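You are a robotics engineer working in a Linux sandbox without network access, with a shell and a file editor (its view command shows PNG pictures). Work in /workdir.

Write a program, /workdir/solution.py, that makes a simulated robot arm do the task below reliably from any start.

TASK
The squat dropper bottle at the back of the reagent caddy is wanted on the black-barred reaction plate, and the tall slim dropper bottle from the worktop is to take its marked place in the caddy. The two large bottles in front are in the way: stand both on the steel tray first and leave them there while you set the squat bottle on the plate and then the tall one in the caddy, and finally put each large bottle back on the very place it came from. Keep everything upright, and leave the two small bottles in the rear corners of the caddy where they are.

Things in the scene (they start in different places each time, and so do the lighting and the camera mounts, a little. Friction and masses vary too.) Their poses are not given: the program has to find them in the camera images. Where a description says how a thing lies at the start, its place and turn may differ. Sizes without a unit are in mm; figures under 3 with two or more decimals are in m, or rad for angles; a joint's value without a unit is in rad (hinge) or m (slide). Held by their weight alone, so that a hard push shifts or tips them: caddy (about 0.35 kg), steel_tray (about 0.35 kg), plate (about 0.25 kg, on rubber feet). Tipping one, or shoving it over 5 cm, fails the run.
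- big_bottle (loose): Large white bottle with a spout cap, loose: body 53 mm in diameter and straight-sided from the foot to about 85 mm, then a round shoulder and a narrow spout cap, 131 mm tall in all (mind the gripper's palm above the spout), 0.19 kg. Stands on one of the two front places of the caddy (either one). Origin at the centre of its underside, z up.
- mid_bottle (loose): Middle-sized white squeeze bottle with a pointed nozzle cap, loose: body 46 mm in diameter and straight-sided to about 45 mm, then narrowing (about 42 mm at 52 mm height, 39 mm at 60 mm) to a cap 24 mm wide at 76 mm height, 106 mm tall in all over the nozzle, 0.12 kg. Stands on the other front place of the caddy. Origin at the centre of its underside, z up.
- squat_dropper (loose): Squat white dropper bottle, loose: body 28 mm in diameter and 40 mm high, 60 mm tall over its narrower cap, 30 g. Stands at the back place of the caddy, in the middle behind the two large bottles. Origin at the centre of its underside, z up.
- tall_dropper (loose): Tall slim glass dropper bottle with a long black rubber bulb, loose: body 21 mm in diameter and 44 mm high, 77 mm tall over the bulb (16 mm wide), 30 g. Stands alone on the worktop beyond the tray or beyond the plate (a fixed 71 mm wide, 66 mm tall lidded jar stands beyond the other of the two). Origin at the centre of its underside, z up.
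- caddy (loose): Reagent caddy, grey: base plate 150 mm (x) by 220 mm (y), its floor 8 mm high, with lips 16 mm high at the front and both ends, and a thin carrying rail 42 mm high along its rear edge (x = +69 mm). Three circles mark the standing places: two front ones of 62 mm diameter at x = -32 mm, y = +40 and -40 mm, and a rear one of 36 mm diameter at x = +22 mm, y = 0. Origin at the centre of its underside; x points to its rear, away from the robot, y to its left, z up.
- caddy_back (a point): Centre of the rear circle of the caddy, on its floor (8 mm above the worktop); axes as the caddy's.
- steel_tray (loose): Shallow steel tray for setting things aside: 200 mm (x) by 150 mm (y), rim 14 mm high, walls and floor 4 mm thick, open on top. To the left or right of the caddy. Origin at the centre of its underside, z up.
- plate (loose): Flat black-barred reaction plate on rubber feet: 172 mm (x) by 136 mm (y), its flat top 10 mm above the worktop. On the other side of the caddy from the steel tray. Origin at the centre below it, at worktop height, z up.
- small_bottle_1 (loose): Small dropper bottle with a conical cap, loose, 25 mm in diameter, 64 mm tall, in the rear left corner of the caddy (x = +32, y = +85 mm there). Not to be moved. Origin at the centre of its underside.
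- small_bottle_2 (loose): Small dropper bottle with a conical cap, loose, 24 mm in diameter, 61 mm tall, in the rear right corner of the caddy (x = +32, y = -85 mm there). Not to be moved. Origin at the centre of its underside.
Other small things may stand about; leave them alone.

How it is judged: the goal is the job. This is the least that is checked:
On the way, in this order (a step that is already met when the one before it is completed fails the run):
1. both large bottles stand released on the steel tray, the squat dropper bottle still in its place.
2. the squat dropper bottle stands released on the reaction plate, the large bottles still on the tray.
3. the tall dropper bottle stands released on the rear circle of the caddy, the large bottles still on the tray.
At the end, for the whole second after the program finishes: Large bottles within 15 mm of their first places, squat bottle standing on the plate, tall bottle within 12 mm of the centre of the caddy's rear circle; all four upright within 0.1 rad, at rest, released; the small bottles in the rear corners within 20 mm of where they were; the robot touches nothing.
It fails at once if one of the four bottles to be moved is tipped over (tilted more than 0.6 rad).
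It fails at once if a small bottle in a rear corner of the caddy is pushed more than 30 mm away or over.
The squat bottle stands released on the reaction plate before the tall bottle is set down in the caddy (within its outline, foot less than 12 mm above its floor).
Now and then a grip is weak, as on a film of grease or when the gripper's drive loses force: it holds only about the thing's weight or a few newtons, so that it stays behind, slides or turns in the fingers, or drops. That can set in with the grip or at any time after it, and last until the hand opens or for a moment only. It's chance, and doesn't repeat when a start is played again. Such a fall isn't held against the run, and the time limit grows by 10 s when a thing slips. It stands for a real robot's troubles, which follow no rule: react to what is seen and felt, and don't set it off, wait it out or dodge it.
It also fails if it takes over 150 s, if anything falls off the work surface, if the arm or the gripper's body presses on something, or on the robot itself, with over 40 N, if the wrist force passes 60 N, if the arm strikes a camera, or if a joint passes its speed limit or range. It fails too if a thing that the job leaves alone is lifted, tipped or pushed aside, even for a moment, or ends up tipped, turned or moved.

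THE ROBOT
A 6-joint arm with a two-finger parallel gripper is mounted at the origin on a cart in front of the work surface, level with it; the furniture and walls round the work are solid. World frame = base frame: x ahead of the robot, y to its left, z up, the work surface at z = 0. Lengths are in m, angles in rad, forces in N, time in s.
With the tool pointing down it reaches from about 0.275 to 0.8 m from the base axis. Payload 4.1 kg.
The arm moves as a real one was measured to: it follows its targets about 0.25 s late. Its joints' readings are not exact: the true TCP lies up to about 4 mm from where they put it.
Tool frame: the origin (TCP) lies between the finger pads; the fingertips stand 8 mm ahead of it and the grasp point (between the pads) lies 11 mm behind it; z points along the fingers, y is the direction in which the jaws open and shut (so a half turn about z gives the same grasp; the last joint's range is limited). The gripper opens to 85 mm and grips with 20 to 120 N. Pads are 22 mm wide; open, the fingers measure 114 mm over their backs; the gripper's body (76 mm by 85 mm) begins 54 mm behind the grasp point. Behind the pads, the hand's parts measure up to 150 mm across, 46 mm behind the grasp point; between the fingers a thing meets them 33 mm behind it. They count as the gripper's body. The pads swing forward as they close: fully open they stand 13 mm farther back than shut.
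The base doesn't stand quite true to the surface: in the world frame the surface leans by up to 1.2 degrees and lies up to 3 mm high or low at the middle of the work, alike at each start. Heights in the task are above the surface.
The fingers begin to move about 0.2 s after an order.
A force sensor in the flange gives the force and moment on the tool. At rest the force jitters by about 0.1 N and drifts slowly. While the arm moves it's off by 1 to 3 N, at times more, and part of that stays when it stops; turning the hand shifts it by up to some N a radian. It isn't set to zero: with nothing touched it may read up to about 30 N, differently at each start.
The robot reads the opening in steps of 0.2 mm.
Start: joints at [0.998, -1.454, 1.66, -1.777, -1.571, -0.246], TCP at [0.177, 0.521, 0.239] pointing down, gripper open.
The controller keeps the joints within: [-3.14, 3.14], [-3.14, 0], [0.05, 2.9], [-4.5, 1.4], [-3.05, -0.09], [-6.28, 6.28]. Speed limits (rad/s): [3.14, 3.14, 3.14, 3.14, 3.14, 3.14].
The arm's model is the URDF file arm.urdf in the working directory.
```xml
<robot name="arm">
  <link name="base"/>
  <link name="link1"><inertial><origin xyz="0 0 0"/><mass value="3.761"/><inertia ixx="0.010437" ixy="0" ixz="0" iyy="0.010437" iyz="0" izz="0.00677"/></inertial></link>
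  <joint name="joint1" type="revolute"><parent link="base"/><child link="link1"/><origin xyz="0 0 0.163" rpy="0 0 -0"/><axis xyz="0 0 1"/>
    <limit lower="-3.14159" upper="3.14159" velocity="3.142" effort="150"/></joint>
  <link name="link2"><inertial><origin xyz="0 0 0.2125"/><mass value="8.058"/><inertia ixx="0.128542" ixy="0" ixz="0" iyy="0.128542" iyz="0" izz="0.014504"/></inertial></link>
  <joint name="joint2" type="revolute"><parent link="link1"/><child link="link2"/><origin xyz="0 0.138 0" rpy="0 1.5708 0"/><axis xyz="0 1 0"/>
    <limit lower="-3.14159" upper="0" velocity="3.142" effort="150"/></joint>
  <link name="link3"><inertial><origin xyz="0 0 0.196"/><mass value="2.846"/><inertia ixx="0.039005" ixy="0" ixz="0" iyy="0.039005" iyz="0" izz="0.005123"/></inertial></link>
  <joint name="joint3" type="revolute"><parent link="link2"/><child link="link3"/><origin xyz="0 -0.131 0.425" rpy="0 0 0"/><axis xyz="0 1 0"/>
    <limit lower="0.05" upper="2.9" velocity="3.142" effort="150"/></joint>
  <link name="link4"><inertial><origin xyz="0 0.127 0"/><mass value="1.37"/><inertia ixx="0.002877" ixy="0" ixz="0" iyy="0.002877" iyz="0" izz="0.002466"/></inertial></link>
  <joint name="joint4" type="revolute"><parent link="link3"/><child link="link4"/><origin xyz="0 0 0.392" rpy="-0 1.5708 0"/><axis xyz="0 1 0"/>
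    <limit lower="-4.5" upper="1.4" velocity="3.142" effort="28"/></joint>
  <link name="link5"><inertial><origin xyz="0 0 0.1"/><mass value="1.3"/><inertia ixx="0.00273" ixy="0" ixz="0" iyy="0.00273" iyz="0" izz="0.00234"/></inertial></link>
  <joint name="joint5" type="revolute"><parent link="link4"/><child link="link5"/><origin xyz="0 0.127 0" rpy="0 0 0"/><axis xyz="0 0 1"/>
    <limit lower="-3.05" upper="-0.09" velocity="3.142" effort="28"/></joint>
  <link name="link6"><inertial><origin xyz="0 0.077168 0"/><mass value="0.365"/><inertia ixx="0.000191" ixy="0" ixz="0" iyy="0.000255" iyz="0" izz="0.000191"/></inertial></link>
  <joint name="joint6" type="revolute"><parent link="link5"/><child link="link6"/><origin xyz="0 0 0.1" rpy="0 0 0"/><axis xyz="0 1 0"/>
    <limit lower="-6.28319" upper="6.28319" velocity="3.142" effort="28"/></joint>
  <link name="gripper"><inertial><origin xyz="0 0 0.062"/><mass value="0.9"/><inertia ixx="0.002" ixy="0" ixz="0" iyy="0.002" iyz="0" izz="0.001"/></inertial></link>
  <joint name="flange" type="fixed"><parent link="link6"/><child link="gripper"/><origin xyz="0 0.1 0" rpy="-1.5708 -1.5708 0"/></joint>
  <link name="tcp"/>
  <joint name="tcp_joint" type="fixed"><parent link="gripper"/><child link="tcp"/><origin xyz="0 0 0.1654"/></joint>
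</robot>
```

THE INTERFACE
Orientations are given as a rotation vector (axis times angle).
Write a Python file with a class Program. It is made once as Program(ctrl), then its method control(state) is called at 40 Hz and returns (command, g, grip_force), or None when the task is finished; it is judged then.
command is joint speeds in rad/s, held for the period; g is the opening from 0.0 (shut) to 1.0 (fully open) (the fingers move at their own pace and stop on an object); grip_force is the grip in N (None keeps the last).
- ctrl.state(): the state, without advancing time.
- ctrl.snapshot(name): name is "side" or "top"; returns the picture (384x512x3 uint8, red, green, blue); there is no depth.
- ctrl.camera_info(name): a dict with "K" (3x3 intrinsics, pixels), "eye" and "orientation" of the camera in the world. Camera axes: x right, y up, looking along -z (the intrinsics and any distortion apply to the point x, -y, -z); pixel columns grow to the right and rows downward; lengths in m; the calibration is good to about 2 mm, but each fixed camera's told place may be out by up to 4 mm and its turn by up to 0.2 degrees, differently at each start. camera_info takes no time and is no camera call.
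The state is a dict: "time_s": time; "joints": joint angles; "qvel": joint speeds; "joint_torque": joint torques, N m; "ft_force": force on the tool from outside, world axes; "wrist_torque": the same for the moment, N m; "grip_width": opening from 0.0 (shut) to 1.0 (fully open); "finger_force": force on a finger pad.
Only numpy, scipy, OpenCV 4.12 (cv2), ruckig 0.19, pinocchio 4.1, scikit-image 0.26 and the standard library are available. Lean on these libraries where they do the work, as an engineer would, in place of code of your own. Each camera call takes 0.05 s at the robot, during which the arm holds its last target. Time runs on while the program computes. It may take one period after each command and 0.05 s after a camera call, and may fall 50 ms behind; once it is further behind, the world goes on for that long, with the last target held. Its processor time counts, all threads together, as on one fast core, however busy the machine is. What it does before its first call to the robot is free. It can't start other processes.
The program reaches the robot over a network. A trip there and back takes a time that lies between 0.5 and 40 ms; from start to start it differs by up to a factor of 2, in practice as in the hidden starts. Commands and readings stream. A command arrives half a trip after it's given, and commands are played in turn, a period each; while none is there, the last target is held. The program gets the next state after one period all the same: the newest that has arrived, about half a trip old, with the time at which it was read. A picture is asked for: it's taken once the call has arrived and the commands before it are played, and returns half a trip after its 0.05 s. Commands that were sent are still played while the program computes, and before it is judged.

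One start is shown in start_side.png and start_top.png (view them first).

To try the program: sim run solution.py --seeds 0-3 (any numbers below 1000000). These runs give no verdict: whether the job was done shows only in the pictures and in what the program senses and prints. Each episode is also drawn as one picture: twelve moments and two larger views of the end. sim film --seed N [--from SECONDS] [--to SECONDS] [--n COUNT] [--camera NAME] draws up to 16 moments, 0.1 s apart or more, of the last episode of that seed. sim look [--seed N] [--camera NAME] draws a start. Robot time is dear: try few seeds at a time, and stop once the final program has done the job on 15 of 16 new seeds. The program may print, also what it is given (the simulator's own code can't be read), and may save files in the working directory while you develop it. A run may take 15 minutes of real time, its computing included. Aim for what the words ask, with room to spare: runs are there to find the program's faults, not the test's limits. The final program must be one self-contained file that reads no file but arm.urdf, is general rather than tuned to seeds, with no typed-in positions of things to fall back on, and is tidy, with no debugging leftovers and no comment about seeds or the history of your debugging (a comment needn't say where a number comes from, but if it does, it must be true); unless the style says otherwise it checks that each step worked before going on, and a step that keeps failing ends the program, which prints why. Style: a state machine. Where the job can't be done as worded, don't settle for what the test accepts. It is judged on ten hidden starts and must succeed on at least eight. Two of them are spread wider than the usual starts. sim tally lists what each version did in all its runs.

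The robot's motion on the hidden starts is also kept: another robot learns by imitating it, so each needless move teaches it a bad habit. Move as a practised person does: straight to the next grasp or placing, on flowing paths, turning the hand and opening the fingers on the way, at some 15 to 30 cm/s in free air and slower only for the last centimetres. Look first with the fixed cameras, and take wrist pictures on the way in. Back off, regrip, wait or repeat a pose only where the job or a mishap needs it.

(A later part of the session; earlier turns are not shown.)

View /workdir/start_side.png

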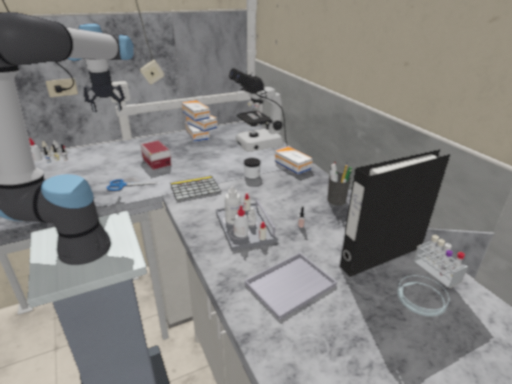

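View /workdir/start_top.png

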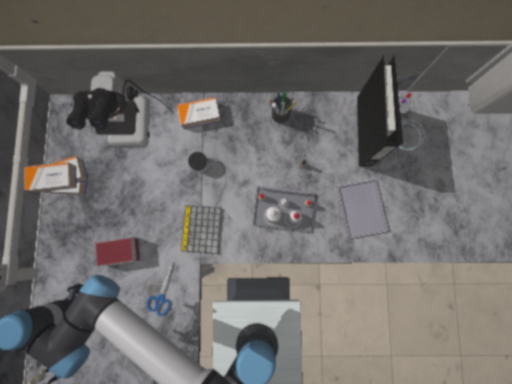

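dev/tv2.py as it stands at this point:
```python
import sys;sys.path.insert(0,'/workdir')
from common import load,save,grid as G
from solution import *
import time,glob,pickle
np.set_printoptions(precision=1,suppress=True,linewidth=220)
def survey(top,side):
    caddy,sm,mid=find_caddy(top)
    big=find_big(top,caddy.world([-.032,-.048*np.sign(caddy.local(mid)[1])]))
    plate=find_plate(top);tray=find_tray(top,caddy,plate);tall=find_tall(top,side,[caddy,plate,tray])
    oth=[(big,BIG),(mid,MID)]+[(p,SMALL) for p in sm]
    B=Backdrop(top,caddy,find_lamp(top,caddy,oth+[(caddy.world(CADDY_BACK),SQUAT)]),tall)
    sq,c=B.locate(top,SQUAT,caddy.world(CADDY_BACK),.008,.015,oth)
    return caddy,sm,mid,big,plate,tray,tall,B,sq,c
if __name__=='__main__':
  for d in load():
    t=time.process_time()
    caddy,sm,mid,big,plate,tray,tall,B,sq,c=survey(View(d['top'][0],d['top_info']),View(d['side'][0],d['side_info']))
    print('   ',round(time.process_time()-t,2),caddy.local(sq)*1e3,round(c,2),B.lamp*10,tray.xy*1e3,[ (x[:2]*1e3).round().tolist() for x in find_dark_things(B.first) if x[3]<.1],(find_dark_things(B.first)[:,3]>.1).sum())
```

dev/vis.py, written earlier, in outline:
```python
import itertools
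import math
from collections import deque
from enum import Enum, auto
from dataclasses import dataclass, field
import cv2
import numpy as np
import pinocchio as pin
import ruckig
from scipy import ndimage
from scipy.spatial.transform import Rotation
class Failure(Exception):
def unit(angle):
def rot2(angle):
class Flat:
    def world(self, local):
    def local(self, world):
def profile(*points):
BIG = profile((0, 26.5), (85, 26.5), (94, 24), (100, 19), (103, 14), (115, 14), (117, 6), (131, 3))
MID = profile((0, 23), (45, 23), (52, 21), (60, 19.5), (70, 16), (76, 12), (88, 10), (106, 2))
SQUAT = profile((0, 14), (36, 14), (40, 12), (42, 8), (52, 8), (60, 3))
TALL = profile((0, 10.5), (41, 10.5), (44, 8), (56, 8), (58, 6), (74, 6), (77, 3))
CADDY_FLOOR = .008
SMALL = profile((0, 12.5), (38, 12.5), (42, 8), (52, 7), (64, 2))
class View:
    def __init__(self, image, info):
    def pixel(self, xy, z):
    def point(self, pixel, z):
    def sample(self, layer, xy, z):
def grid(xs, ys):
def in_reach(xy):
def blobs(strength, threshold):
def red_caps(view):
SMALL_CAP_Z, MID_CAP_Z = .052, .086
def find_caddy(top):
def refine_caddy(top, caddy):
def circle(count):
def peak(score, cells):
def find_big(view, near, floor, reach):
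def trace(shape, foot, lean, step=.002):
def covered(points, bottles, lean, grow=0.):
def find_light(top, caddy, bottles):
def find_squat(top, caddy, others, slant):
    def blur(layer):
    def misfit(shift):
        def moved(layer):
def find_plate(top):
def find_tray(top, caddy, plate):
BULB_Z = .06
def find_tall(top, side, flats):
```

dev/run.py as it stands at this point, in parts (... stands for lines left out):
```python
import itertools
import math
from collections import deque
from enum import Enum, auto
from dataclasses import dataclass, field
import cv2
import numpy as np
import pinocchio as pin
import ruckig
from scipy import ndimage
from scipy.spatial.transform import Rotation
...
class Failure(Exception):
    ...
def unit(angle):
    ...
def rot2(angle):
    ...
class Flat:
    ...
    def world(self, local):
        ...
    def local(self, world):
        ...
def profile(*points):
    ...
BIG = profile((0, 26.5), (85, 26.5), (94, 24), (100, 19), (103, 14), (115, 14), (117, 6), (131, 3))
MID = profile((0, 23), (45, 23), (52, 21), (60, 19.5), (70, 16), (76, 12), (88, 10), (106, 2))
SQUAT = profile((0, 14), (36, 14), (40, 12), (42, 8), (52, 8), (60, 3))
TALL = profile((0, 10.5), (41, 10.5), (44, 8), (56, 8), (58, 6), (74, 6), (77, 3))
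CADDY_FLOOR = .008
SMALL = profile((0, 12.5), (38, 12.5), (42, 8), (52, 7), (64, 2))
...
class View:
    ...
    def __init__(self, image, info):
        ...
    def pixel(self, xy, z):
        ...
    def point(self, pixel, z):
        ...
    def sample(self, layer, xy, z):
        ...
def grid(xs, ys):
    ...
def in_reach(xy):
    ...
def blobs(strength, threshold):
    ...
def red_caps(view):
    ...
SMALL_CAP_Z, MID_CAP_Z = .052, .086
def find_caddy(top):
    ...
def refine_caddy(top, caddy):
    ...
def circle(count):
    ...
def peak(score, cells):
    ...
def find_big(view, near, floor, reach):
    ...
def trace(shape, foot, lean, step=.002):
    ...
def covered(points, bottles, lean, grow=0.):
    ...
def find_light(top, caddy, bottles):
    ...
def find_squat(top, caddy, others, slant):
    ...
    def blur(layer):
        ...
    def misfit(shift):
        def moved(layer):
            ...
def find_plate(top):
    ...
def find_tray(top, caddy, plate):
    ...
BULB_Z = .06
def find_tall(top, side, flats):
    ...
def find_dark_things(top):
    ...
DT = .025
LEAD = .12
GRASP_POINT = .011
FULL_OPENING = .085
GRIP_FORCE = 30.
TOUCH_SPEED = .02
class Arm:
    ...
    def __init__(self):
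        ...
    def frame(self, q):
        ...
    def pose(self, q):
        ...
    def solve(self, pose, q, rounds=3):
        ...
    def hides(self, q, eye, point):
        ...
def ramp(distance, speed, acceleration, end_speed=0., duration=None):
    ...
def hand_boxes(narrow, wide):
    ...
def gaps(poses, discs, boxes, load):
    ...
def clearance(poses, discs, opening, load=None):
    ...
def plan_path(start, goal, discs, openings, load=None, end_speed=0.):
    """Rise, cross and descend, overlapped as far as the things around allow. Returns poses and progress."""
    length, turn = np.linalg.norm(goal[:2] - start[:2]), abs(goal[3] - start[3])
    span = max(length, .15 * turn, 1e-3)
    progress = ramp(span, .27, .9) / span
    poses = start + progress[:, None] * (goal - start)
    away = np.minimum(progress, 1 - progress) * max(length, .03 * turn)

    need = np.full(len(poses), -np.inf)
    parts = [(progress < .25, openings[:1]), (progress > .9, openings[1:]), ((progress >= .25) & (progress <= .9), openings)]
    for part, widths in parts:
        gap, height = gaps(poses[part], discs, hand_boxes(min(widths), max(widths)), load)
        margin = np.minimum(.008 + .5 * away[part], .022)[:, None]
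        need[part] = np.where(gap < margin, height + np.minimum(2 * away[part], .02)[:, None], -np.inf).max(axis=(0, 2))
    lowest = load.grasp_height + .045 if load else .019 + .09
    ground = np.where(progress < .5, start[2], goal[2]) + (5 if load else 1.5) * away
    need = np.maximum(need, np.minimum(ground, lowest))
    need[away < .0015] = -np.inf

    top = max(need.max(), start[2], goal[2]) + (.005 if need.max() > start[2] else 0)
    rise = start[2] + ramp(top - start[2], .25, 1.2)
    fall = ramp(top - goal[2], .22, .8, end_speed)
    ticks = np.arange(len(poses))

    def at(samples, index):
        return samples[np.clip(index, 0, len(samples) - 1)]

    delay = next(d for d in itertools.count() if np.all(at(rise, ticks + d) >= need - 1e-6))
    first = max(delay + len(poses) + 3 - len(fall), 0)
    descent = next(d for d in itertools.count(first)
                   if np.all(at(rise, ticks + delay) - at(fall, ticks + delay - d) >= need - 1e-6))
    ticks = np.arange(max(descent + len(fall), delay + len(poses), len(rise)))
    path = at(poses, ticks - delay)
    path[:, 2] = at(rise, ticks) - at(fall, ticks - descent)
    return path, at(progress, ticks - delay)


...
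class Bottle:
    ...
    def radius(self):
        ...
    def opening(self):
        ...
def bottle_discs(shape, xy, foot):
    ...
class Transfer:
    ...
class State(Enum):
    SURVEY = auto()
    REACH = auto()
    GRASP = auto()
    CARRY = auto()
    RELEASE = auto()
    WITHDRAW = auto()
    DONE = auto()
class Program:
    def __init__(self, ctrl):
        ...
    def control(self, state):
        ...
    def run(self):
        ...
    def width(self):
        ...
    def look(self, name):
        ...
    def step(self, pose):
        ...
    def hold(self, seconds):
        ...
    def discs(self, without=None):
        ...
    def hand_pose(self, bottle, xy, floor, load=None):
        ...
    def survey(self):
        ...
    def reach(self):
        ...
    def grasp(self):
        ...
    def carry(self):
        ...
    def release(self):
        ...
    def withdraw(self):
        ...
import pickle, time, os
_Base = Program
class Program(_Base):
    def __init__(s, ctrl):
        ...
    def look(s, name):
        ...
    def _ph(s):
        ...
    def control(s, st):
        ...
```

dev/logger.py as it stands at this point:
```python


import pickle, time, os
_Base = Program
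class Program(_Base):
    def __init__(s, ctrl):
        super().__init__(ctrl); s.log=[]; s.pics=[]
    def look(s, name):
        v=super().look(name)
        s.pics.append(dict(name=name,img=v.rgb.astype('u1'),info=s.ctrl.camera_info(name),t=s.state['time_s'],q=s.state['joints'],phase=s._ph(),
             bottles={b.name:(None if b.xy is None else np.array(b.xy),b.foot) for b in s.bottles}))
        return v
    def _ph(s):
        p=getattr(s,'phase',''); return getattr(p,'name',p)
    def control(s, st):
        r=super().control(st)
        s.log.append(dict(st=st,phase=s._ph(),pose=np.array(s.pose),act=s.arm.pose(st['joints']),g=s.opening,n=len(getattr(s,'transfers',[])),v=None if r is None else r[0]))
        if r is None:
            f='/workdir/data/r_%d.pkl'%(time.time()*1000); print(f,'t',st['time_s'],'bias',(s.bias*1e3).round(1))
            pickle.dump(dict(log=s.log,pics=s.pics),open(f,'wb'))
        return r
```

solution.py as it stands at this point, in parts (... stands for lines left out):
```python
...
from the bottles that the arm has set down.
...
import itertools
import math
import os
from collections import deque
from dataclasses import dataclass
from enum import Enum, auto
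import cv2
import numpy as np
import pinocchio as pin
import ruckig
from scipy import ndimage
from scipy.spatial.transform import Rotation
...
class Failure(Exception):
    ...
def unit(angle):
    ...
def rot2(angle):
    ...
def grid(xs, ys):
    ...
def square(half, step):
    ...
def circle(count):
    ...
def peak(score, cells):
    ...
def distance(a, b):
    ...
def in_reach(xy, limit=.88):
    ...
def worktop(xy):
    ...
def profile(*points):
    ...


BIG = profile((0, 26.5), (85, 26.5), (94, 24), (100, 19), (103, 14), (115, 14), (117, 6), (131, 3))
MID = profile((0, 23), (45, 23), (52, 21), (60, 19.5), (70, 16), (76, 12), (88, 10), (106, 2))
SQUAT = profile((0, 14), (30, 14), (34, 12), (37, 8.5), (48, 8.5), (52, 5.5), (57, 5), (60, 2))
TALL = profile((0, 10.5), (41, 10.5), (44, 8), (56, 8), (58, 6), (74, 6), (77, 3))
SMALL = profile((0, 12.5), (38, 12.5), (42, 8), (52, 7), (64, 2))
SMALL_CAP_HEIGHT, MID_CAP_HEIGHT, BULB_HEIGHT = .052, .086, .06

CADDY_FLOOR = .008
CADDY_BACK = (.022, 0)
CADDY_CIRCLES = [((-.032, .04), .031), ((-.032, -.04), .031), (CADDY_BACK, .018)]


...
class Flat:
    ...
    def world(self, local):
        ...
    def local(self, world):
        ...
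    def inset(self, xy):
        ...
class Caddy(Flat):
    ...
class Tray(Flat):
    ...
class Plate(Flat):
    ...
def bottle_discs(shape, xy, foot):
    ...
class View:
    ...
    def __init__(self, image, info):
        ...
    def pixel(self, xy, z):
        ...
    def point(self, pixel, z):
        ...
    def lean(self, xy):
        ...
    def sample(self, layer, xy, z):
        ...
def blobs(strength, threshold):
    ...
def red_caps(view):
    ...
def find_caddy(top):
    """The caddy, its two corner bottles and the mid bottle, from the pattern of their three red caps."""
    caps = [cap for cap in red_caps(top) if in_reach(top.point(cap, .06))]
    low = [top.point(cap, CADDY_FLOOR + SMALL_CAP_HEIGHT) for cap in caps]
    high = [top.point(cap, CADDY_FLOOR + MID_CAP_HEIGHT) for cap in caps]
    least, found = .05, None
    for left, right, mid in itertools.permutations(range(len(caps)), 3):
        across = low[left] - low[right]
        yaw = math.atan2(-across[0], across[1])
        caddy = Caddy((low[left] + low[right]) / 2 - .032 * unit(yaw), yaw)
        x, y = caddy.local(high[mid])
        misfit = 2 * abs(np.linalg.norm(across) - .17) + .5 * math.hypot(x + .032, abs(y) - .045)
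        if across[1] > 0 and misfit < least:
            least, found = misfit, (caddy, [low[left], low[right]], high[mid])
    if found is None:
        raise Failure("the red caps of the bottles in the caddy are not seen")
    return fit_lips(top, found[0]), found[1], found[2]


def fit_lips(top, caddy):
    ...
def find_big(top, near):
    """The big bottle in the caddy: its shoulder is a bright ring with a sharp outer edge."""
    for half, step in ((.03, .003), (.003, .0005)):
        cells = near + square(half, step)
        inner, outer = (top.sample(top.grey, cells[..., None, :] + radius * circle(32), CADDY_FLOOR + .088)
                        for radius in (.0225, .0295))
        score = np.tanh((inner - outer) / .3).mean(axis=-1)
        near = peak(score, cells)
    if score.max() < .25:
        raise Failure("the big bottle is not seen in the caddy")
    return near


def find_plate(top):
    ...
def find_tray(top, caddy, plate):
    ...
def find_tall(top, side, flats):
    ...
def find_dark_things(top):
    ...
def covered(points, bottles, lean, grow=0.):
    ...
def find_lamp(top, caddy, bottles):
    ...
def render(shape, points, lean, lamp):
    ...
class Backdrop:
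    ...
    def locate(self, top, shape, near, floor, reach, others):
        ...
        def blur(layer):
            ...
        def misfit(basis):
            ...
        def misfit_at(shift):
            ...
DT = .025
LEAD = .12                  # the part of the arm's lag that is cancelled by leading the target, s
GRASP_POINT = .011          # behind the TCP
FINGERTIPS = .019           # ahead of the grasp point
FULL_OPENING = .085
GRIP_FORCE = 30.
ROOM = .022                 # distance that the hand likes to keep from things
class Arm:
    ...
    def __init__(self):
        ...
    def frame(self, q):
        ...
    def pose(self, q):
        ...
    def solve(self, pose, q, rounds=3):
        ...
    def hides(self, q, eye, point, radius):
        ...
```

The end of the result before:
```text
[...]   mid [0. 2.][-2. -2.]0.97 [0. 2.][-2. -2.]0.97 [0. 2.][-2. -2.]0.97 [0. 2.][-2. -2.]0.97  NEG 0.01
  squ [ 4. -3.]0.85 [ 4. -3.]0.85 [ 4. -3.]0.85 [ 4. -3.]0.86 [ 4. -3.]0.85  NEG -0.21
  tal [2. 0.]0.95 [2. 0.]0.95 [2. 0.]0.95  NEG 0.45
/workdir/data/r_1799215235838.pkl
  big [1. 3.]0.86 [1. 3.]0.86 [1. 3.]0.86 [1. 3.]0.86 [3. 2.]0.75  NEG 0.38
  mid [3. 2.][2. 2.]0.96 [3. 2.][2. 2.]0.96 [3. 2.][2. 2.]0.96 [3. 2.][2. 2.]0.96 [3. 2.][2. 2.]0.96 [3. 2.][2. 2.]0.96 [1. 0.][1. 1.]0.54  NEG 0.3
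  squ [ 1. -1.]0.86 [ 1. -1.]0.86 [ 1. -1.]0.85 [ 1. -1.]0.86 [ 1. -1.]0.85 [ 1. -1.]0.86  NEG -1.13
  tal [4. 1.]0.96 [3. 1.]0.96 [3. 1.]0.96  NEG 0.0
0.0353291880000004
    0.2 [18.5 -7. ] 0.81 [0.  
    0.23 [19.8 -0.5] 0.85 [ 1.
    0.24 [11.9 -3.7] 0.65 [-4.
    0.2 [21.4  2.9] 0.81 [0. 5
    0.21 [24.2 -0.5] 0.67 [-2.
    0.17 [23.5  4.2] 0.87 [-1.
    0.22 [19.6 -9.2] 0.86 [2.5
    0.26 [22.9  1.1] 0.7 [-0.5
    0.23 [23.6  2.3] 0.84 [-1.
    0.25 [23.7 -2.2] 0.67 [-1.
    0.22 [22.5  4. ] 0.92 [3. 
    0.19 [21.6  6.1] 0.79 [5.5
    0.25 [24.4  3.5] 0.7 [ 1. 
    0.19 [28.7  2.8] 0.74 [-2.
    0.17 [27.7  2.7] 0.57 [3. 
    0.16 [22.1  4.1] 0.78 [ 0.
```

```bash
cd /workdir/dev; cat > tall2.py <<'E'
from tv2 import *
import vis
ims=[]
for f in sorted(glob.glob('/workdir/data/r_*.pkl'))[:8]:
    P=pickle.load(open(f,'rb'))['pics'];V=lambda p:View(p['img'],p['info'])
    caddy,sm,mid,big,plate,tray,tall,B,sq,c=survey(V(P[0]),V(P[1]))
    top,s=V(P[-2]),V(P[-1]);back=caddy.world(CADDY_BACK)
    oth=[(big,BIG),(mid,MID)]+[(p,SMALL) for p in sm]
    a,_=B.locate(top,TALL,back,.008,.015,oth)
    red=np.log(top.rgb[...,0]+8);dark = cv2.morphologyEx(red, cv2.MORPH_BLACKHAT, cv2.getStructuringElement(cv2.MORPH_ELLIPSE, (11, 11)))
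    px=min(blobs(dark,.45),key=lambda b:distance(b[0],top.pixel(back,.068)))[1];dp=dark[px[:,1],px[:,0]]
    b=top.point(np.average(px,axis=0,weights=np.maximum(dp-.55*dp.max(),0)),.068)
    caps=red_caps(s);off=[]
    for x in sm:
        p=s.pixel(x,.06);k=min(caps,key=lambda c:distance(c,p))
        if distance(k,p)<7: off.append(k-p)
    off=np.mean(off,0)
    print('tmpl',(a-back)*1e3,'bulb',(b-back)*1e3,'first new-old',(tall-P[2]['bottles']['tall dropper'][0])*1e3)
    for v,im,o in((top,P[-2]['img'],0),(s,P[-1]['img'],off)):
        u,w=np.int32(v.pixel(a,.045)+o);Z=12
        I=cv2.resize(im[w-14:w+14,u-14:u+14],None,fx=Z,fy=Z,interpolation=cv2.INTER_CUBIC);I=cv2.normalize(I,None,0,255,cv2.NORM_MINMAX)
        for q,col in((a,(0,255,0)),(b,(255,0,255))):
          for z in(0.008,.052,.085): cv2.circle(I,tuple(np.int32((v.pixel(q,z)+o-[u-14,w-14]+.5)*Z).tolist()),2,col,-1)
        cv2.polylines(I,[np.int32((v.pixel(back+.018*circle(30),.008)+o-[u-14,w-14]+.5)*Z)],True,(0,160,255))
        ims.append(I)
save('o',G(ims,4))
E
python3 tall2.py
```

View /workdir/pics/o.png

```text
tmpl [3. 2.] bulb [0.2 1.1] first new-old [0.4 0.2]
tmpl [6. 3.] bulb [2.4 2.9] first new-old [ 0.7 -0.4]
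tmpl [ 8. -2.] bulb [ 2.7 -1.1] first new-old [0.4 0.2]
tmpl [5. 4.] bulb [2.6 4.2] first new-old [0.7 1.7]
tmpl [3. 3.] bulb [1.  1.4] first new-old [0.3 0.3]
tmpl [5. 4.] bulb [1.5 5.6] first new-old [1.1 0.4]
tmpl [2. 0.] bulb [-0.6 -1.7] first new-old [ 0.8 -1. ]
tmpl [3. 1.] bulb [-1.1  1. ] first new-old [0.8 0.8]
```

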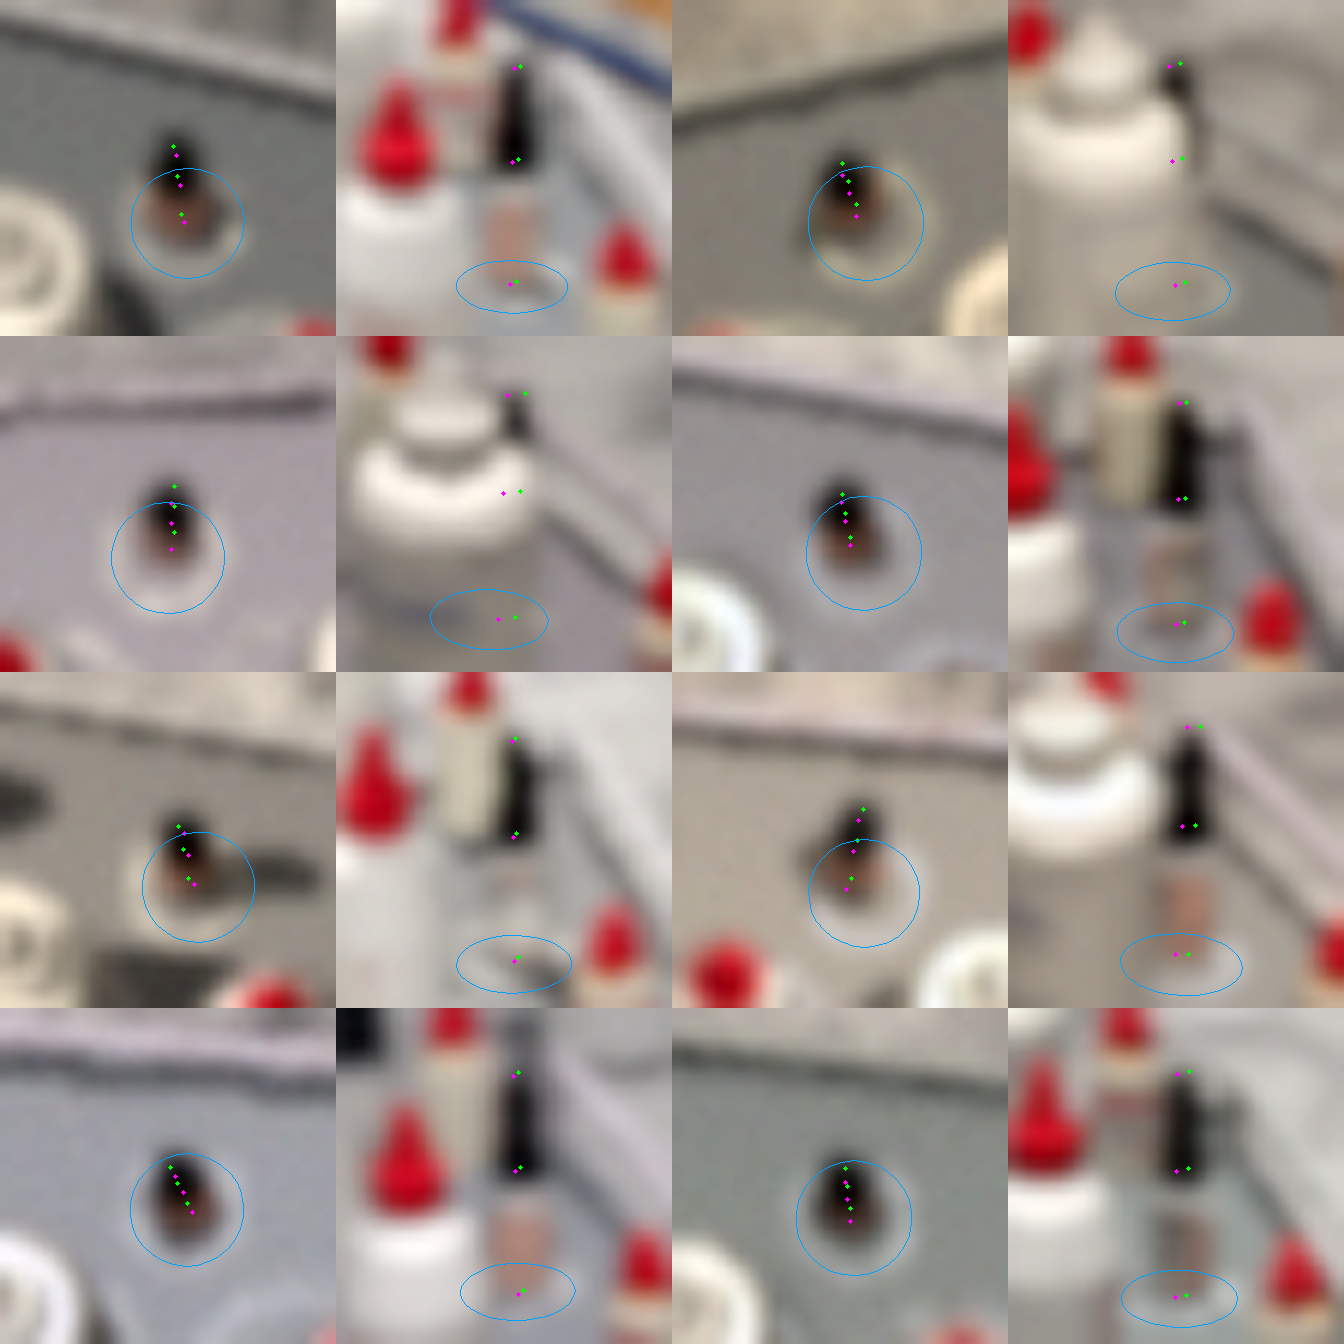

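```bash
cd /workdir; sed -i 's/BULB_HEIGHT = .052, .086, .06$/BULB_HEIGHT = .052, .086, .055/' solution.py; cat >> solution.py <<'E'


@dataclass
class Load:
    """A bottle in the hand, whose foot hangs between `least` and `most` below the grasp point."""
    radius: float
    least: float
    most: float


def ramp(length, speed, acceleration, start_speed=0., end_speed=0.):
    """A jerk-limited move over a length, sampled once a period."""
    if length < 1e-4:
        return np.array([length])
    request, result = ruckig.InputParameter(1), ruckig.Trajectory(1)
    request.current_velocity, request.target_position, request.target_velocity = [start_speed], [length], [end_speed]
    request.max_velocity, request.max_acceleration, request.max_jerk = [speed], [acceleration], [6 * acceleration]
    ruckig.Ruckig(1).calculate(request, result)
    return np.array([result.at_time(t)[0][0] for t in np.arange(0, result.duration + DT, DT)])


def gaps(poses, discs, narrow, wide, load):
    """For each part of the hand, pose and disc: their gap seen from above, and the z at which the hand passes over."""
    boxes = [(.012, narrow / 2, wide / 2 + .015, -FINGERTIPS),      # half thickness, inner, outer half width, underside
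             (.016, narrow / 2, wide / 2 + .027, .008),
             (.020, narrow / 2, .064 + .13 * wide, .03),
             (.038, 0, .043, .054)]
    offset = discs[:, :2] - poses[:, None, :2]
    c, s = np.cos(poses[:, 3:]), np.sin(poses[:, 3:])
    along = np.abs(offset[..., 0] * c + offset[..., 1] * s)
    across = np.abs(offset[..., 1] * c - offset[..., 0] * s)
    gap = [np.hypot(np.maximum(across - half, 0), np.maximum(np.maximum(inner - along, along - outer), 0))
           for half, inner, outer, _ in boxes]
    undersides = [box[3] for box in boxes]
    if load:
        gap.append(np.hypot(along, across) - load.radius)
        undersides.append(-load.most)
    return np.array(gap) - discs[:, 2], (discs[:, 3] - np.array(undersides)[:, None])[:, None]


def clearance(poses, discs, opening, load=None):
    """The distance from the hand to the nearest disc, for each pose."""
    discs = discs[distance(discs, poses[0]) < .16 + np.ptp(poses[:, :2], axis=0).sum()]
    gap, height = gaps(poses, discs, 0, opening, load)
    return np.maximum(gap, poses[:, 2:3] - height).min(axis=(0, 2), initial=1.)


def plan_path(start, goal, discs, openings, load=None, end_speed=0.):
    """Rise, cross and descend, overlapped as far as the things around allow.

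    The fingers change from the first opening to the second after a quarter of the way.
    Returns a pose for each period and the share of the way across.
    """
    length, turn = distance(start, goal), abs(goal[3] - start[3])
    span = max(length, .15 * turn, 1e-3)
    progress = ramp(span, .26, .9) / span
    poses = start + progress[:, None] * (goal - start)
    away = np.minimum(progress, 1 - progress) * max(length, .03 * turn)

    need = np.empty(len(poses))
    for part, widths in ((progress <= .25, openings[:1]), (progress > .25, openings), (progress > .9, openings[1:])):
        gap, height = gaps(poses[part], discs, min(widths), max(widths), load)
        margin, headroom = np.minimum(.008 + .5 * away[part], ROOM), np.minimum(2 * away[part], .02)
        need[part] = np.where(gap < margin[:, None], height + headroom[:, None], -np.inf).max(axis=(0, 2))
    lowest, steepness = (load.least + .048, 6) if load else (FINGERTIPS + .09, 1.5)
    need = np.maximum(need, np.minimum(np.where(progress < .5, start[2], goal[2]) + steepness * away, lowest))
    need[away < .0015] = -np.inf

    top = max(need.max() + .004, start[2], goal[2])
    rise = start[2] + ramp(top - start[2], .22, 1.1)
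    fall = ramp(top - goal[2], .2, .8, end_speed=end_speed)
    ticks = np.arange(len(poses))

    def at(samples, index):
        return samples[np.clip(index, 0, len(samples) - 1)]

    delay = next(d for d in itertools.count() if np.all(at(rise, ticks + d) >= need))
    earliest = max(delay + len(poses) + (-4 if end_speed else 3) - len(fall), 0)
    descent = next(d for d in itertools.count(earliest)
                   if np.all(at(rise, ticks + delay) - at(fall, ticks + delay - d) >= need))
    ticks = np.arange(max(descent + len(fall), delay + len(poses), len(rise)))
    path = at(poses, ticks - delay)
    path[:, 2] = at(rise, ticks) - at(fall, ticks - descent)
    path[:, 2] -= end_speed * DT * np.maximum(ticks - (descent + len(fall) - 1), 0)
    return path, at(progress, ticks - delay)


# ---------------------------------------------------------------- the job

UNFELT_SLIDE = .014         # a bottle can slide this far in the fingers without a change of their opening
FEEL_SPEED, TOUCH_SPEED = .032, .014
MISHAPS_ALLOWED = 4         # for each transfer


@dataclass(eq=False)
class Bottle:
    name: str
    shape: np.ndarray
    grasp_height: float
    heavy: bool
    xy: np.ndarray = None
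    foot: float = 0.

    @property
    def radius(self):
        return self.shape[1, 0]

    @property
    def opening(self):
        return min(2 * self.radius + .032, FULL_OPENING)

    def load(self, width=None):
        """How it hangs in the hand: as grasped, or having slid until the fingertips close to this width."""
        most = self.grasp_height
        if width is not None:
            heights, radii = self.shape
            most = max(most, np.interp(-width / 2 + .001, -radii, heights) + FINGERTIPS)
        return Load(self.radius, self.grasp_height, most)


@dataclass(eq=False)
class Transfer:
    bottle: Bottle
    xy: np.ndarray
    tolerance: float
    mishaps: int = 0
    bias_evidence: tuple = None


class State(Enum):
    SURVEY = auto()         # find everything and lay out the transfers
    REACH = auto()          # bring the open hand round the next bottle
    GRASP = auto()          # close and check the grip
    CARRY = auto()          # bring the bottle just above its new place
    SET_DOWN = auto()       # lower it until it is felt to stand
    RELEASE = auto()        # open the hand
    SLIPPED = auto()        # the grip failed on the way: stand the bottle somewhere safe
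    SEARCH = auto()         # uncover the view and find a bottle that is not where it should be
    INSPECT = auto()        # withdraw and look at the finished job
    DONE = auto()


class Program:
    def __init__(self, ctrl):
        self.ctrl = ctrl
        self.arm = Arm()
        self.big = Bottle("big bottle", BIG, .086, heavy=True)
        self.mid = Bottle("mid bottle", MID, .062, heavy=True)
        self.squat = Bottle("squat dropper bottle", SQUAT, .033, heavy=False)
        self.tall = Bottle("tall dropper bottle", TALL, .044, heavy=False)
        self.bottles = [self.big, self.mid, self.squat, self.tall]
        self.transfers = deque()
        self.unconfirmed = []                   # finished transfers whose bottle no picture has shown yet
        self.bias = np.zeros(2)
        self.bias_equations = [np.c_[np.eye(2), np.zeros(2)] / .004]

        self.phase = State.SURVEY
        self.state = self.pose = self.q = self.q_sent = None
        self.velocity = np.zeros(4)
        self.opening = FULL_OPENING
        self.forces = deque(maxlen=8)           # the latest wrist forces, in the hand's axes
        self.pad_forces = deque(maxlen=3)
        self.machine = self.run()

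    def control(self, state):
        self.state = state
        fx, fy, fz = state["ft_force"]
        self.forces.append(np.append([fx, fy] @ rot2(self.arm.pose(state["joints"])[3]), fz))
        self.pad_forces.append(state["finger_force"])
        speeds = next(self.machine, None)
        return None if speeds is None else (speeds, self.opening / FULL_OPENING, GRIP_FORCE)

    def run(self):
        """Each state is a generator that yields a command for every period and returns the next state."""
        self.q = self.q_sent = np.array(self.state["joints"])
        self.pose = self.arm.pose(self.q)
        try:
            while self.phase is not State.DONE:
                self.phase = yield from getattr(self, self.phase.name.lower())()
        except Failure as failure:
            print(f"Stopped in state {self.phase.name}: {failure}")
            yield from self.brake()

    # ------------------------------------------------------------ moving and feeling

    @property
    def width(self):
        return self.state["grip_width"] * FULL_OPENING

    @property
    def push(self):
        """The rise of the upward force on the hand over the last fifth of a second."""
        return self.forces[-1][2] - self.forces[0][2]

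    def bumped(self):
        return self.push > 9 or distance(self.forces[-1], self.forces[0]) > 14

    def grip_failing(self):
        bottle = self.transfers[0].bottle
        return self.width < self.gripped_width - .003 or (bottle.heavy and max(self.pad_forces) < .4 * GRIP_FORCE)

    def step(self, pose):
        """Joint speeds that take the arm's target to this pose, plus the lead."""
        q = self.arm.solve(pose, self.q)
        speeds = np.clip((q + LEAD * (q - self.q) / DT - self.q_sent) / DT, -2.8, 2.8)
        self.velocity = (pose - self.pose) / DT
        self.pose, self.q, self.q_sent = np.array(pose), q, self.q_sent + speeds * DT
        return speeds

    def wait(self, seconds, until=lambda: False):
        deadline = self.state["time_s"] + seconds
        while self.state["time_s"] < deadline and not until():
            yield self.step(self.pose)

    def brake(self):
        velocity = self.velocity
        for share in np.linspace(1, 0, 7)[1:]:
            yield self.step(self.pose + share * velocity * DT)

    def halt(self):
        """Drops the target back to where the arm is."""
        actual = self.arm.pose(self.state["joints"])
        actual[3] += 2 * math.pi * round((self.pose[3] - actual[3]) / (2 * math.pi))
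        self.pose, self.q, self.velocity = actual, self.arm.solve(actual, self.q), np.zeros(4)

    def travel(self, goal, opening, discs):
        """Moves the empty hand, setting the fingers on the way. Returns whether it arrived without a bump."""
        for pose, progress in zip(*plan_path(self.pose, goal, discs, (max(self.opening, self.width), opening))):
            if progress > .25:
                self.opening = opening
            if self.bumped():
                self.halt()
                yield from self.wait(.25)
                return False
            yield self.step(pose)
        return True

    def shift(self, goal, speed=.12):
        """A short straight move."""
        start, length = self.pose, max(np.linalg.norm(goal[:3] - self.pose[:3]), 1e-3)
        for done in ramp(length, speed, .8):
            yield self.step(start + done / length * (goal - start))

    def lower(self, expected_z, speed):
        """Descends until the held bottle stands. Returns False if it is lost from the fingers."""
        while self.pose[2] > expected_z - .006 and self.width > .003:
            if self.push > 3.5:
                self.halt()
                before = self.forces[0][2]
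                yield from self.wait(.15, lambda: self.forces[-1][2] - before > 7)
                if self.forces[-1][2] - before > 3:
                    break
            wanted = speed if self.pose[2] > expected_z + .003 else TOUCH_SPEED
            sinking = -self.velocity[2] + np.clip(wanted + self.velocity[2], -.01, .01)
            yield self.step(self.pose - [0, 0, sinking * DT, 0])
        return self.width > .003

    def let_go(self, bottle):
        """Opens the hand, and uses the moment of rest to look at earlier work."""
        held = self.width
        self.opening = bottle.opening
        yield from self.wait(2 * DT)
        self.confirm()
        yield from self.wait(1., lambda: self.width > min(held + .006, bottle.opening - .002))
        if self.width < min(held + .004, bottle.opening - .002):
            raise Failure(f"the fingers do not open from the {bottle.name}")

    # ------------------------------------------------------------ knowing where things are

    def look(self, name):
        return View(self.ctrl.snapshot(name), self.ctrl.camera_info(name))

    def floor(self, xy):
        return worktop(xy) + sum(flat.floor for flat in self.flats if flat.inset(xy) > 0)

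    def discs(self, without=None):
        """All obstacles, in the arm's frame."""
        rows = [disc for b in self.bottles if b is not without for disc in bottle_discs(b.shape, b.xy, b.foot)]
        return np.vstack([rows, self.fixtures]) - [*self.bias, 0, 0]

    def hand_pose(self, bottle, xy, foot, discs):
        """The pose round a bottle that has room enough with the least turning, and that room."""
        turns = np.radians(np.arange(-90, 91, 5))
        turns = turns[np.abs(self.q[5] - turns) < 4.5]
        poses = np.array([[*(xy - self.bias), foot + bottle.grasp_height, self.pose[3] + turn] for turn in turns])
        room = np.minimum(clearance(poses, discs, bottle.opening), ROOM)
        best = np.argmax(room - .003 * np.abs(turns))
        return poses[best], room[best]

    def in_view(self, q, bottle, xy, margin=.02):
        middle = np.append(xy - self.bias, bottle.foot + bottle.shape[0, -1] / 2)
        return not self.arm.hides(q, self.backdrop.first.eye, middle, bottle.radius + margin)

    def sight(self, top, bottle, reach):
        """Looks for a bottle standing within reach of where it is thought to be; notes its place if it is seen."""
        others = [(b.xy, b.shape) for b in self.bottles if b is not bottle] + [(xy, SMALL) for xy in self.smalls]
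        xy, share = self.backdrop.locate(top, bottle.shape, bottle.xy, self.floor(bottle.xy), reach, others)
        if share < .45 or np.abs(xy - bottle.xy).max() > reach:
            return False
        if bottle is self.mid:
            caps = [top.point(cap, self.floor(xy) + MID_CAP_HEIGHT) for cap in red_caps(top)]
            caps = [cap for cap in caps if distance(cap, xy) < .008]
            if not caps:
                return False
            xy = caps[0]
        bottle.xy = xy
        return True

    def confirm(self):
        """Checks the bottles set down earlier, as far as the arm lets the top camera see them."""
        visible = [t for t in self.unconfirmed if self.in_view(self.q, t.bottle, t.bottle.xy)]
        top = self.look("top") if visible else None
        for transfer in visible:
            bottle = transfer.bottle
            if not self.sight(top, bottle, .018):
                continue
            self.unconfirmed.remove(transfer)
            if distance(bottle.xy, transfer.xy) > transfer.tolerance:
                self.note_mishap(transfer, f"the {bottle.name} stands off its place")
                self.transfers.appendleft(transfer)
            elif transfer.bias_evidence:
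                self.learn_bias(bottle, *transfer.bias_evidence)

    def learn_bias(self, bottle, seen_before, picked, placed):
        """The jaws centre a bottle along their axis, and keep its offset across it. Both show the camera's bias."""
        across_before, across_now = unit(picked[3] + math.pi / 2), unit(placed[3] + math.pi / 2)
        residual = bottle.xy - placed[:2] - across_now * (across_before @ (seen_before - picked[:2]))
        noise = .001 if bottle is self.mid else .002
        self.bias_equations.append(np.c_[np.eye(2) - np.outer(across_now, across_before), residual] / noise)
        equations = np.vstack(self.bias_equations)
        self.bias = np.linalg.lstsq(equations[:, :2], equations[:, 2], rcond=None)[0]

    def note_mishap(self, transfer, what):
        print(f"{self.state['time_s']:.1f} s: {what}")
        transfer.mishaps += 1
        if transfer.mishaps > MISHAPS_ALLOWED:
            raise Failure(f"moving the {transfer.bottle.name} keeps failing; last of all, {what}")

    def tray_places(self, tray, first, second):
        """Two places on the tray that leave room for the hand, with the second's way not over the first."""
        fixed = np.vstack([self.fixtures, bottle_discs(TALL, self.tall.xy, self.tall.foot)])

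        def cost(places):
            a, b = places
            at_a, at_b = (np.array(bottle_discs(bottle.shape, xy, self.floor(xy))) for bottle, xy in ((first, a), (second, b)))
            rooms = [self.hand_pose(first, a, self.floor(a), fixed)[1],
                     self.hand_pose(second, b, self.floor(b), np.vstack([fixed, at_a]))[1],
                     self.hand_pose(self.tall, self.tall.xy, self.tall.foot, np.vstack([self.fixtures, at_a, at_b]))[1]]
            passing = distance(np.linspace(second.xy, b, 30), a).min()
            return distance(first.xy, a) + distance(second.xy, b) - 30 * sum(rooms) - 5 * min(passing, .08)

        return min((tray.world([(x, y_a), (-x, y_b)]) for x in (-.048, .048)
                    for y_a, y_b in itertools.product((-.02, 0, .02), repeat=2)), key=cost)

    def safe_stand(self, bottle, near):
        """The nearest place where a bottle stands level, clear of edges and of other things; None if there is none."""
        places = (near + square(.06, .005)).reshape(-1, 2)
        good = (places[:, 0] > .34) & in_reach(places, .79)
        for flat in self.flats:
            good &= np.abs(flat.inset(places) - .002) > bottle.radius + .01
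        discs, load = self.discs(bottle), bottle.load()
        for xy in sorted(places[good], key=lambda place: distance(place, near)):
            way = np.linspace(self.pose, [*(xy - self.bias), self.pose[2], self.pose[3]], 6)
            way[-1, 2] = self.floor(xy) + bottle.grasp_height
            if clearance(way, discs, bottle.opening, load).min() > .008:
                return xy
        return None

    def uncover(self, places, margin, discs):
        """Moves the hand up and the shortest way aside, until the top camera sees all these (bottle, xy)."""
        options = [np.array([x, y, .19, self.pose[3]])
                   for x in np.arange(.36, .62, .05) for y in np.arange(-.3, .41, .05)]
        options.sort(key=lambda pose: distance(pose, self.pose))
        for pose in options:
            q = self.arm.solve(pose, self.q, rounds=6)
            if (clearance(pose[None], discs, FULL_OPENING)[0] > ROOM
                    and all(self.in_view(q, bottle, xy, margin) for bottle, xy in places)):
                break
        else:
            raise Failure("there is no place for the arm that leaves the top camera a free view")
        if not (yield from self.travel(pose, self.opening, discs)):
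            raise Failure("the hand bumped into something while withdrawing")
        yield from self.wait(.15)

    # ------------------------------------------------------------ states

    def survey(self):
        top, side = self.look("top"), self.look("side")
        caddy, self.smalls, self.mid.xy = find_caddy(top)
        plate = find_plate(top)
        tray = find_tray(top, caddy, plate)
        self.flats = [caddy, plate, tray]
        self.big.xy = find_big(top, caddy.world([-.032, -.048 * np.sign(caddy.local(self.mid.xy)[1])]))
        self.tall.xy = find_tall(top, side, self.flats)
        back = caddy.world(CADDY_BACK)
        others = [(self.big.xy, BIG), (self.mid.xy, MID)] + [(xy, SMALL) for xy in self.smalls]
        self.backdrop = Backdrop(top, caddy, find_lamp(top, caddy, others + [(back, SQUAT)]), self.tall.xy)
        self.squat.xy, share = self.backdrop.locate(top, SQUAT, back, self.floor(back), .015, others)
        if share < .15:
            raise Failure("the squat dropper bottle is not seen at the back of the caddy")
        for bottle in self.bottles:
            bottle.foot = self.floor(bottle.xy)
        rail = [[*caddy.world([.069, y]), .005, .042] for y in np.linspace(-.1, .1, 21)]
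        corners = [bottle_discs(SMALL, xy, self.floor(xy)) for xy in self.smalls]
        self.fixtures = np.vstack([rail, *corners, find_dark_things(top)])

        first, second = sorted([self.big, self.mid], key=lambda bottle: distance(bottle.xy, tray.xy))
        places = self.tray_places(tray, first, second)
        self.transfers.extend([Transfer(first, places[0], .02), Transfer(second, places[1], .02),
                               Transfer(self.squat, plate.xy, .03), Transfer(self.tall, back, .01),
                               Transfer(second, second.xy, .01), Transfer(first, first.xy, .01)])
        yield self.step(self.pose)
        return State.REACH

    def reach(self):
        transfer = self.transfers[0]
        bottle = transfer.bottle
        self.unconfirmed = [t for t in self.unconfirmed if t.bottle is not bottle]
        goal, room = self.hand_pose(bottle, bottle.xy, bottle.foot, self.discs(bottle))
        if room < .002:
            raise Failure(f"there is no room for the hand round the {bottle.name}")
        if not (yield from self.travel(goal, bottle.opening, self.discs())):
            self.note_mishap(transfer, f"the hand bumped into something on its way to the {bottle.name}")
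            return State.SEARCH
        yield from self.wait(1., lambda: self.width > bottle.opening - .004)
        return State.GRASP

    def grasp(self):
        transfer = self.transfers[0]
        bottle = transfer.bottle
        self.opening = 0.
        yield from self.wait(2 * DT)
        self.confirm()
        yield from self.wait(.9, lambda: min(self.pad_forces) > .6 * GRIP_FORCE or self.width < .003)
        self.gripped_width, self.picked, self.grip_wavered = self.width, self.pose, False
        if self.transfers[0] is not transfer:
            yield from self.let_go(bottle)
            return State.REACH
        if not -.009 < self.width - 2 * bottle.radius < .003:
            self.note_mishap(transfer, f"the fingers closed to {1000 * self.width:.0f} mm, which is not the {bottle.name}")
            yield from self.let_go(bottle)
            return State.SEARCH
        if self.grip_failing():
            self.note_mishap(transfer, f"the grip on the {bottle.name} is weak")
            yield from self.let_go(bottle)
            return State.GRASP
        return State.CARRY

    def carry(self):
        transfer = self.transfers[0]
        bottle = transfer.bottle
        discs = self.discs(bottle)
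        goal, room = self.hand_pose(bottle, transfer.xy, self.floor(transfer.xy), discs)
        if room < .002:
            raise Failure(f"there is no room for the hand where the {bottle.name} is to go")
        off_centre = unit(self.picked[3] + math.pi / 2) @ (bottle.xy - self.bias - self.picked[:2])
        goal[:2] -= off_centre * unit(goal[3] + math.pi / 2)
        above = goal + [0, 0, UNFELT_SLIDE, 0]
        path, progress = plan_path(self.pose, above, discs, (self.width,) * 2, bottle.load(), FEEL_SPEED)
        for pose, done in zip(path, progress):
            self.grip_wavered |= self.pad_forces[-1] < .4 * GRIP_FORCE
            if self.grip_failing():
                yield from self.brake()
                return State.SLIPPED
            if done > .98 and self.push > 3.5:
                break
            if self.bumped():
                self.halt()
                return State.SLIPPED
            yield self.step(pose)
        self.expected_z = goal[2]
        return State.SET_DOWN

    def set_down(self):
        transfer = self.transfers[0]
        bottle = transfer.bottle
        if not (yield from self.lower(self.expected_z, FEEL_SPEED)):
            return State.SLIPPED
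        steady = abs(self.width - self.gripped_width) < .002 and abs(self.pose[2] - self.expected_z) < .004
        transfer.bias_evidence = (bottle.xy, self.picked, self.pose) if steady and bottle.heavy else None
        bottle.xy, bottle.foot = transfer.xy, self.floor(transfer.xy)
        return State.RELEASE

    def release(self):
        transfer = self.transfers.popleft()
        yield from self.let_go(transfer.bottle)
        self.unconfirmed.append(transfer)
        return State.REACH if self.transfers else State.INSPECT

    def slipped(self):
        transfer = self.transfers[0]
        bottle = transfer.bottle
        self.note_mishap(transfer, f"the {bottle.name} is slipping")
        yield from self.wait(.15)
        here = self.pose[:2] + self.bias
        at_source, at_target = distance(here, bottle.xy) < .03, distance(here, transfer.xy) < .03
        load = bottle.load(self.width)
        grounded = self.pose[2] - load.most < self.floor(here) + .004
        if not (at_source or at_target or grounded or self.grip_failing()):
            return State.CARRY

        place = bottle.xy if at_source else transfer.xy if at_target else here
        held = self.width > .003
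        if held and grounded and not at_source:
            yield from self.let_go(bottle)
            held = False
        if held:
            if not (at_source or at_target):
                stand = self.safe_stand(bottle, here)
                if stand is None:
                    self.gripped_width = self.width
                    return State.CARRY
                place = stand
            yield from self.shift(np.array([*(place - self.bias), *self.pose[2:]]))
            held = yield from self.lower(self.floor(place) + load.least, FEEL_SPEED)
        bottle.xy, bottle.foot = place, self.floor(place)
        if not held:
            return State.SEARCH
        if at_target and not at_source:
            transfer.bias_evidence = None
            return State.RELEASE
        yield from self.let_go(bottle)
        yield from self.wait(1., lambda: self.width > bottle.opening - .004)
        return State.REACH

    def search(self):
        transfer = self.transfers[0]
        bottle = transfer.bottle
        somewhere = [*(bottle.xy - self.bias), .06, bottle.foot + bottle.shape[0, -1]]
        yield from self.uncover([(bottle, bottle.xy)], .07, np.vstack([self.discs(bottle), somewhere]))
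        top = self.look("top")
        if not any(self.sight(top, bottle, reach) for reach in (.018, .045, .09)):
            raise Failure(f"the {bottle.name} is not seen standing; it has probably fallen over")
        self.sight(top, bottle, .018)
        bottle.foot = self.floor(bottle.xy)
        if distance(bottle.xy, transfer.xy) < transfer.tolerance / 2:
            self.transfers.popleft()
        return State.REACH if self.transfers else State.INSPECT

    def inspect(self):
        yield from self.uncover([(t.bottle, t.bottle.xy) for t in self.unconfirmed], .025, self.discs())
        self.confirm()
        if self.transfers:
            return State.REACH
        if self.unconfirmed:
            transfer = self.unconfirmed.pop()
            self.note_mishap(transfer, f"the {transfer.bottle.name} is not seen in its place")
            self.transfers.append(transfer)
            return State.SEARCH
        print("Done: all four bottles were seen standing in their places.")
        return State.DONE
E
cat > dev/logger.py <<'E'


import pickle, time
_Base = Program
class Program(_Base):
    def __init__(s, ctrl):
        super().__init__(ctrl); s.log=[]; s.pics=[]
    def look(s, name):
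        v=super().look(name)
        s.pics.append(dict(name=name,img=v.rgb.astype('u1'),info=s.ctrl.camera_info(name),t=s.state['time_s'],q=s.state['joints'],phase=s.phase.name,
             bottles={b.name:(None if b.xy is None else np.array(b.xy),b.foot) for b in s.bottles}))
        return v
    def sight(s,top,b,reach):
        x=b.xy;r=super().sight(top,b,reach)
        print('  %.1f sight'%s.state['time_s'],b.name[:5],r,((b.xy-x)*1e3).round(1),'bias',(s.bias*1e3).round(1));return r
    def lower(s,z,v):
        r=yield from super().lower(z,v)
        s.touch=getattr(s,'touch',[])+[round(float(s.pose[2]-z)*1e3,1)];return r
    def control(s, st):
        r=super().control(st)
        s.log.append(dict(st=st,phase=s.phase.name,pose=np.array(s.pose),act=s.arm.pose(st['joints']),g=s.opening,n=len(s.transfers),v=None if r is None else r[0]))
        if r is None:
            f='/workdir/data/r_%d.pkl'%(time.time()*1000); print(f,'t',st['time_s'],'bias',(s.bias*1e3).round(1),'touch',getattr(s,'touch',0))
            pickle.dump(dict(log=s.log,pics=s.pics),open(f,'wb'))
        return r
E
cat solution.py dev/logger.py > dev/run.py; sim run dev/run.py --seeds 1,4 || sim run dev/run.py --seeds 1; sim tally | tail -2
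```

```text
seed 1: ran (40.08 s, 0.29 s of it while the program computed)
  peaks (forces smoothed over 0.04 s; joint_speed as a share of its limit): {'wrist_N': 19.54, 'joint_speed': 0.57}
  printed:
      9.2 sight big b True [1.5 1.5] bias [0. 0.]
      15.2 sight mid b True [1.4 7. ] bias [1.4 0.2]
      21.9 sight squat True [ 1. -3.] bias [0.9 6.8]
      27.6 sight tall  True [ 2. -3.] bias [0.9 6.8]
      33.8 sight mid b True [-1.1 -2.1] bias [0.9 6.8]
      38.7 sight big b True [ 0.  -4.5] bias [1.  5.7]
    Done: all four bottles were seen standing in their places.
    /workdir/data/r_1799216007645.pkl t 38.6583 bias [-0.3  5.5] touch [1.1, 0.8, 0.0, -0.7, 0.2, -0.4]
seed 4: ran (37.44 s, 0.26 s of it while the program computed)
  peaks (forces smoothed over 0.04 s; joint_speed as a share of its limit): {'wrist_N': 19.55, 'joint_speed': 0.37}
  printed:
      8.8 sight mid b True [-5.7  2.8] bias [0. 0.]
      17.9 sight big b True [0. 0.] bias [-5.7  1.4]
      19.8 sight squat False [0. 0.] bias [-5.7  1.3]
      23.0 sight squat True [ 2. -2.] bias [-5.7  1.3]
      25.6 sight tall  True [2. 2.] bias [-5.7  1.3]
      31.4 sight big b True [ 0. -3.] bias [-5.7  1.3]
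      36.0 sight mid b True [0.3 1.8] bias [-6.3 -0.5]
    Done: all four bottles were seen standing in their places.
    /workdir/data/r_1799216010056.pkl t 36.025 bias [-6.2  0.7] touch [0.5, -0.0, 0.1, -0.2, 0.6, 0.5]
seed 1 drawn, picture: /workdir/pics/film_34_1.png
seed 4 drawn, picture: /workdir/pics/film_34_4.png
2 run
version 7, dev/run.py: 2 runs, on seeds 1,4; peak wrist force 20 N, highest fall 0 mm, largest shift of a thing to be left alone 6 mm
The program as it stands hasn't run.
```

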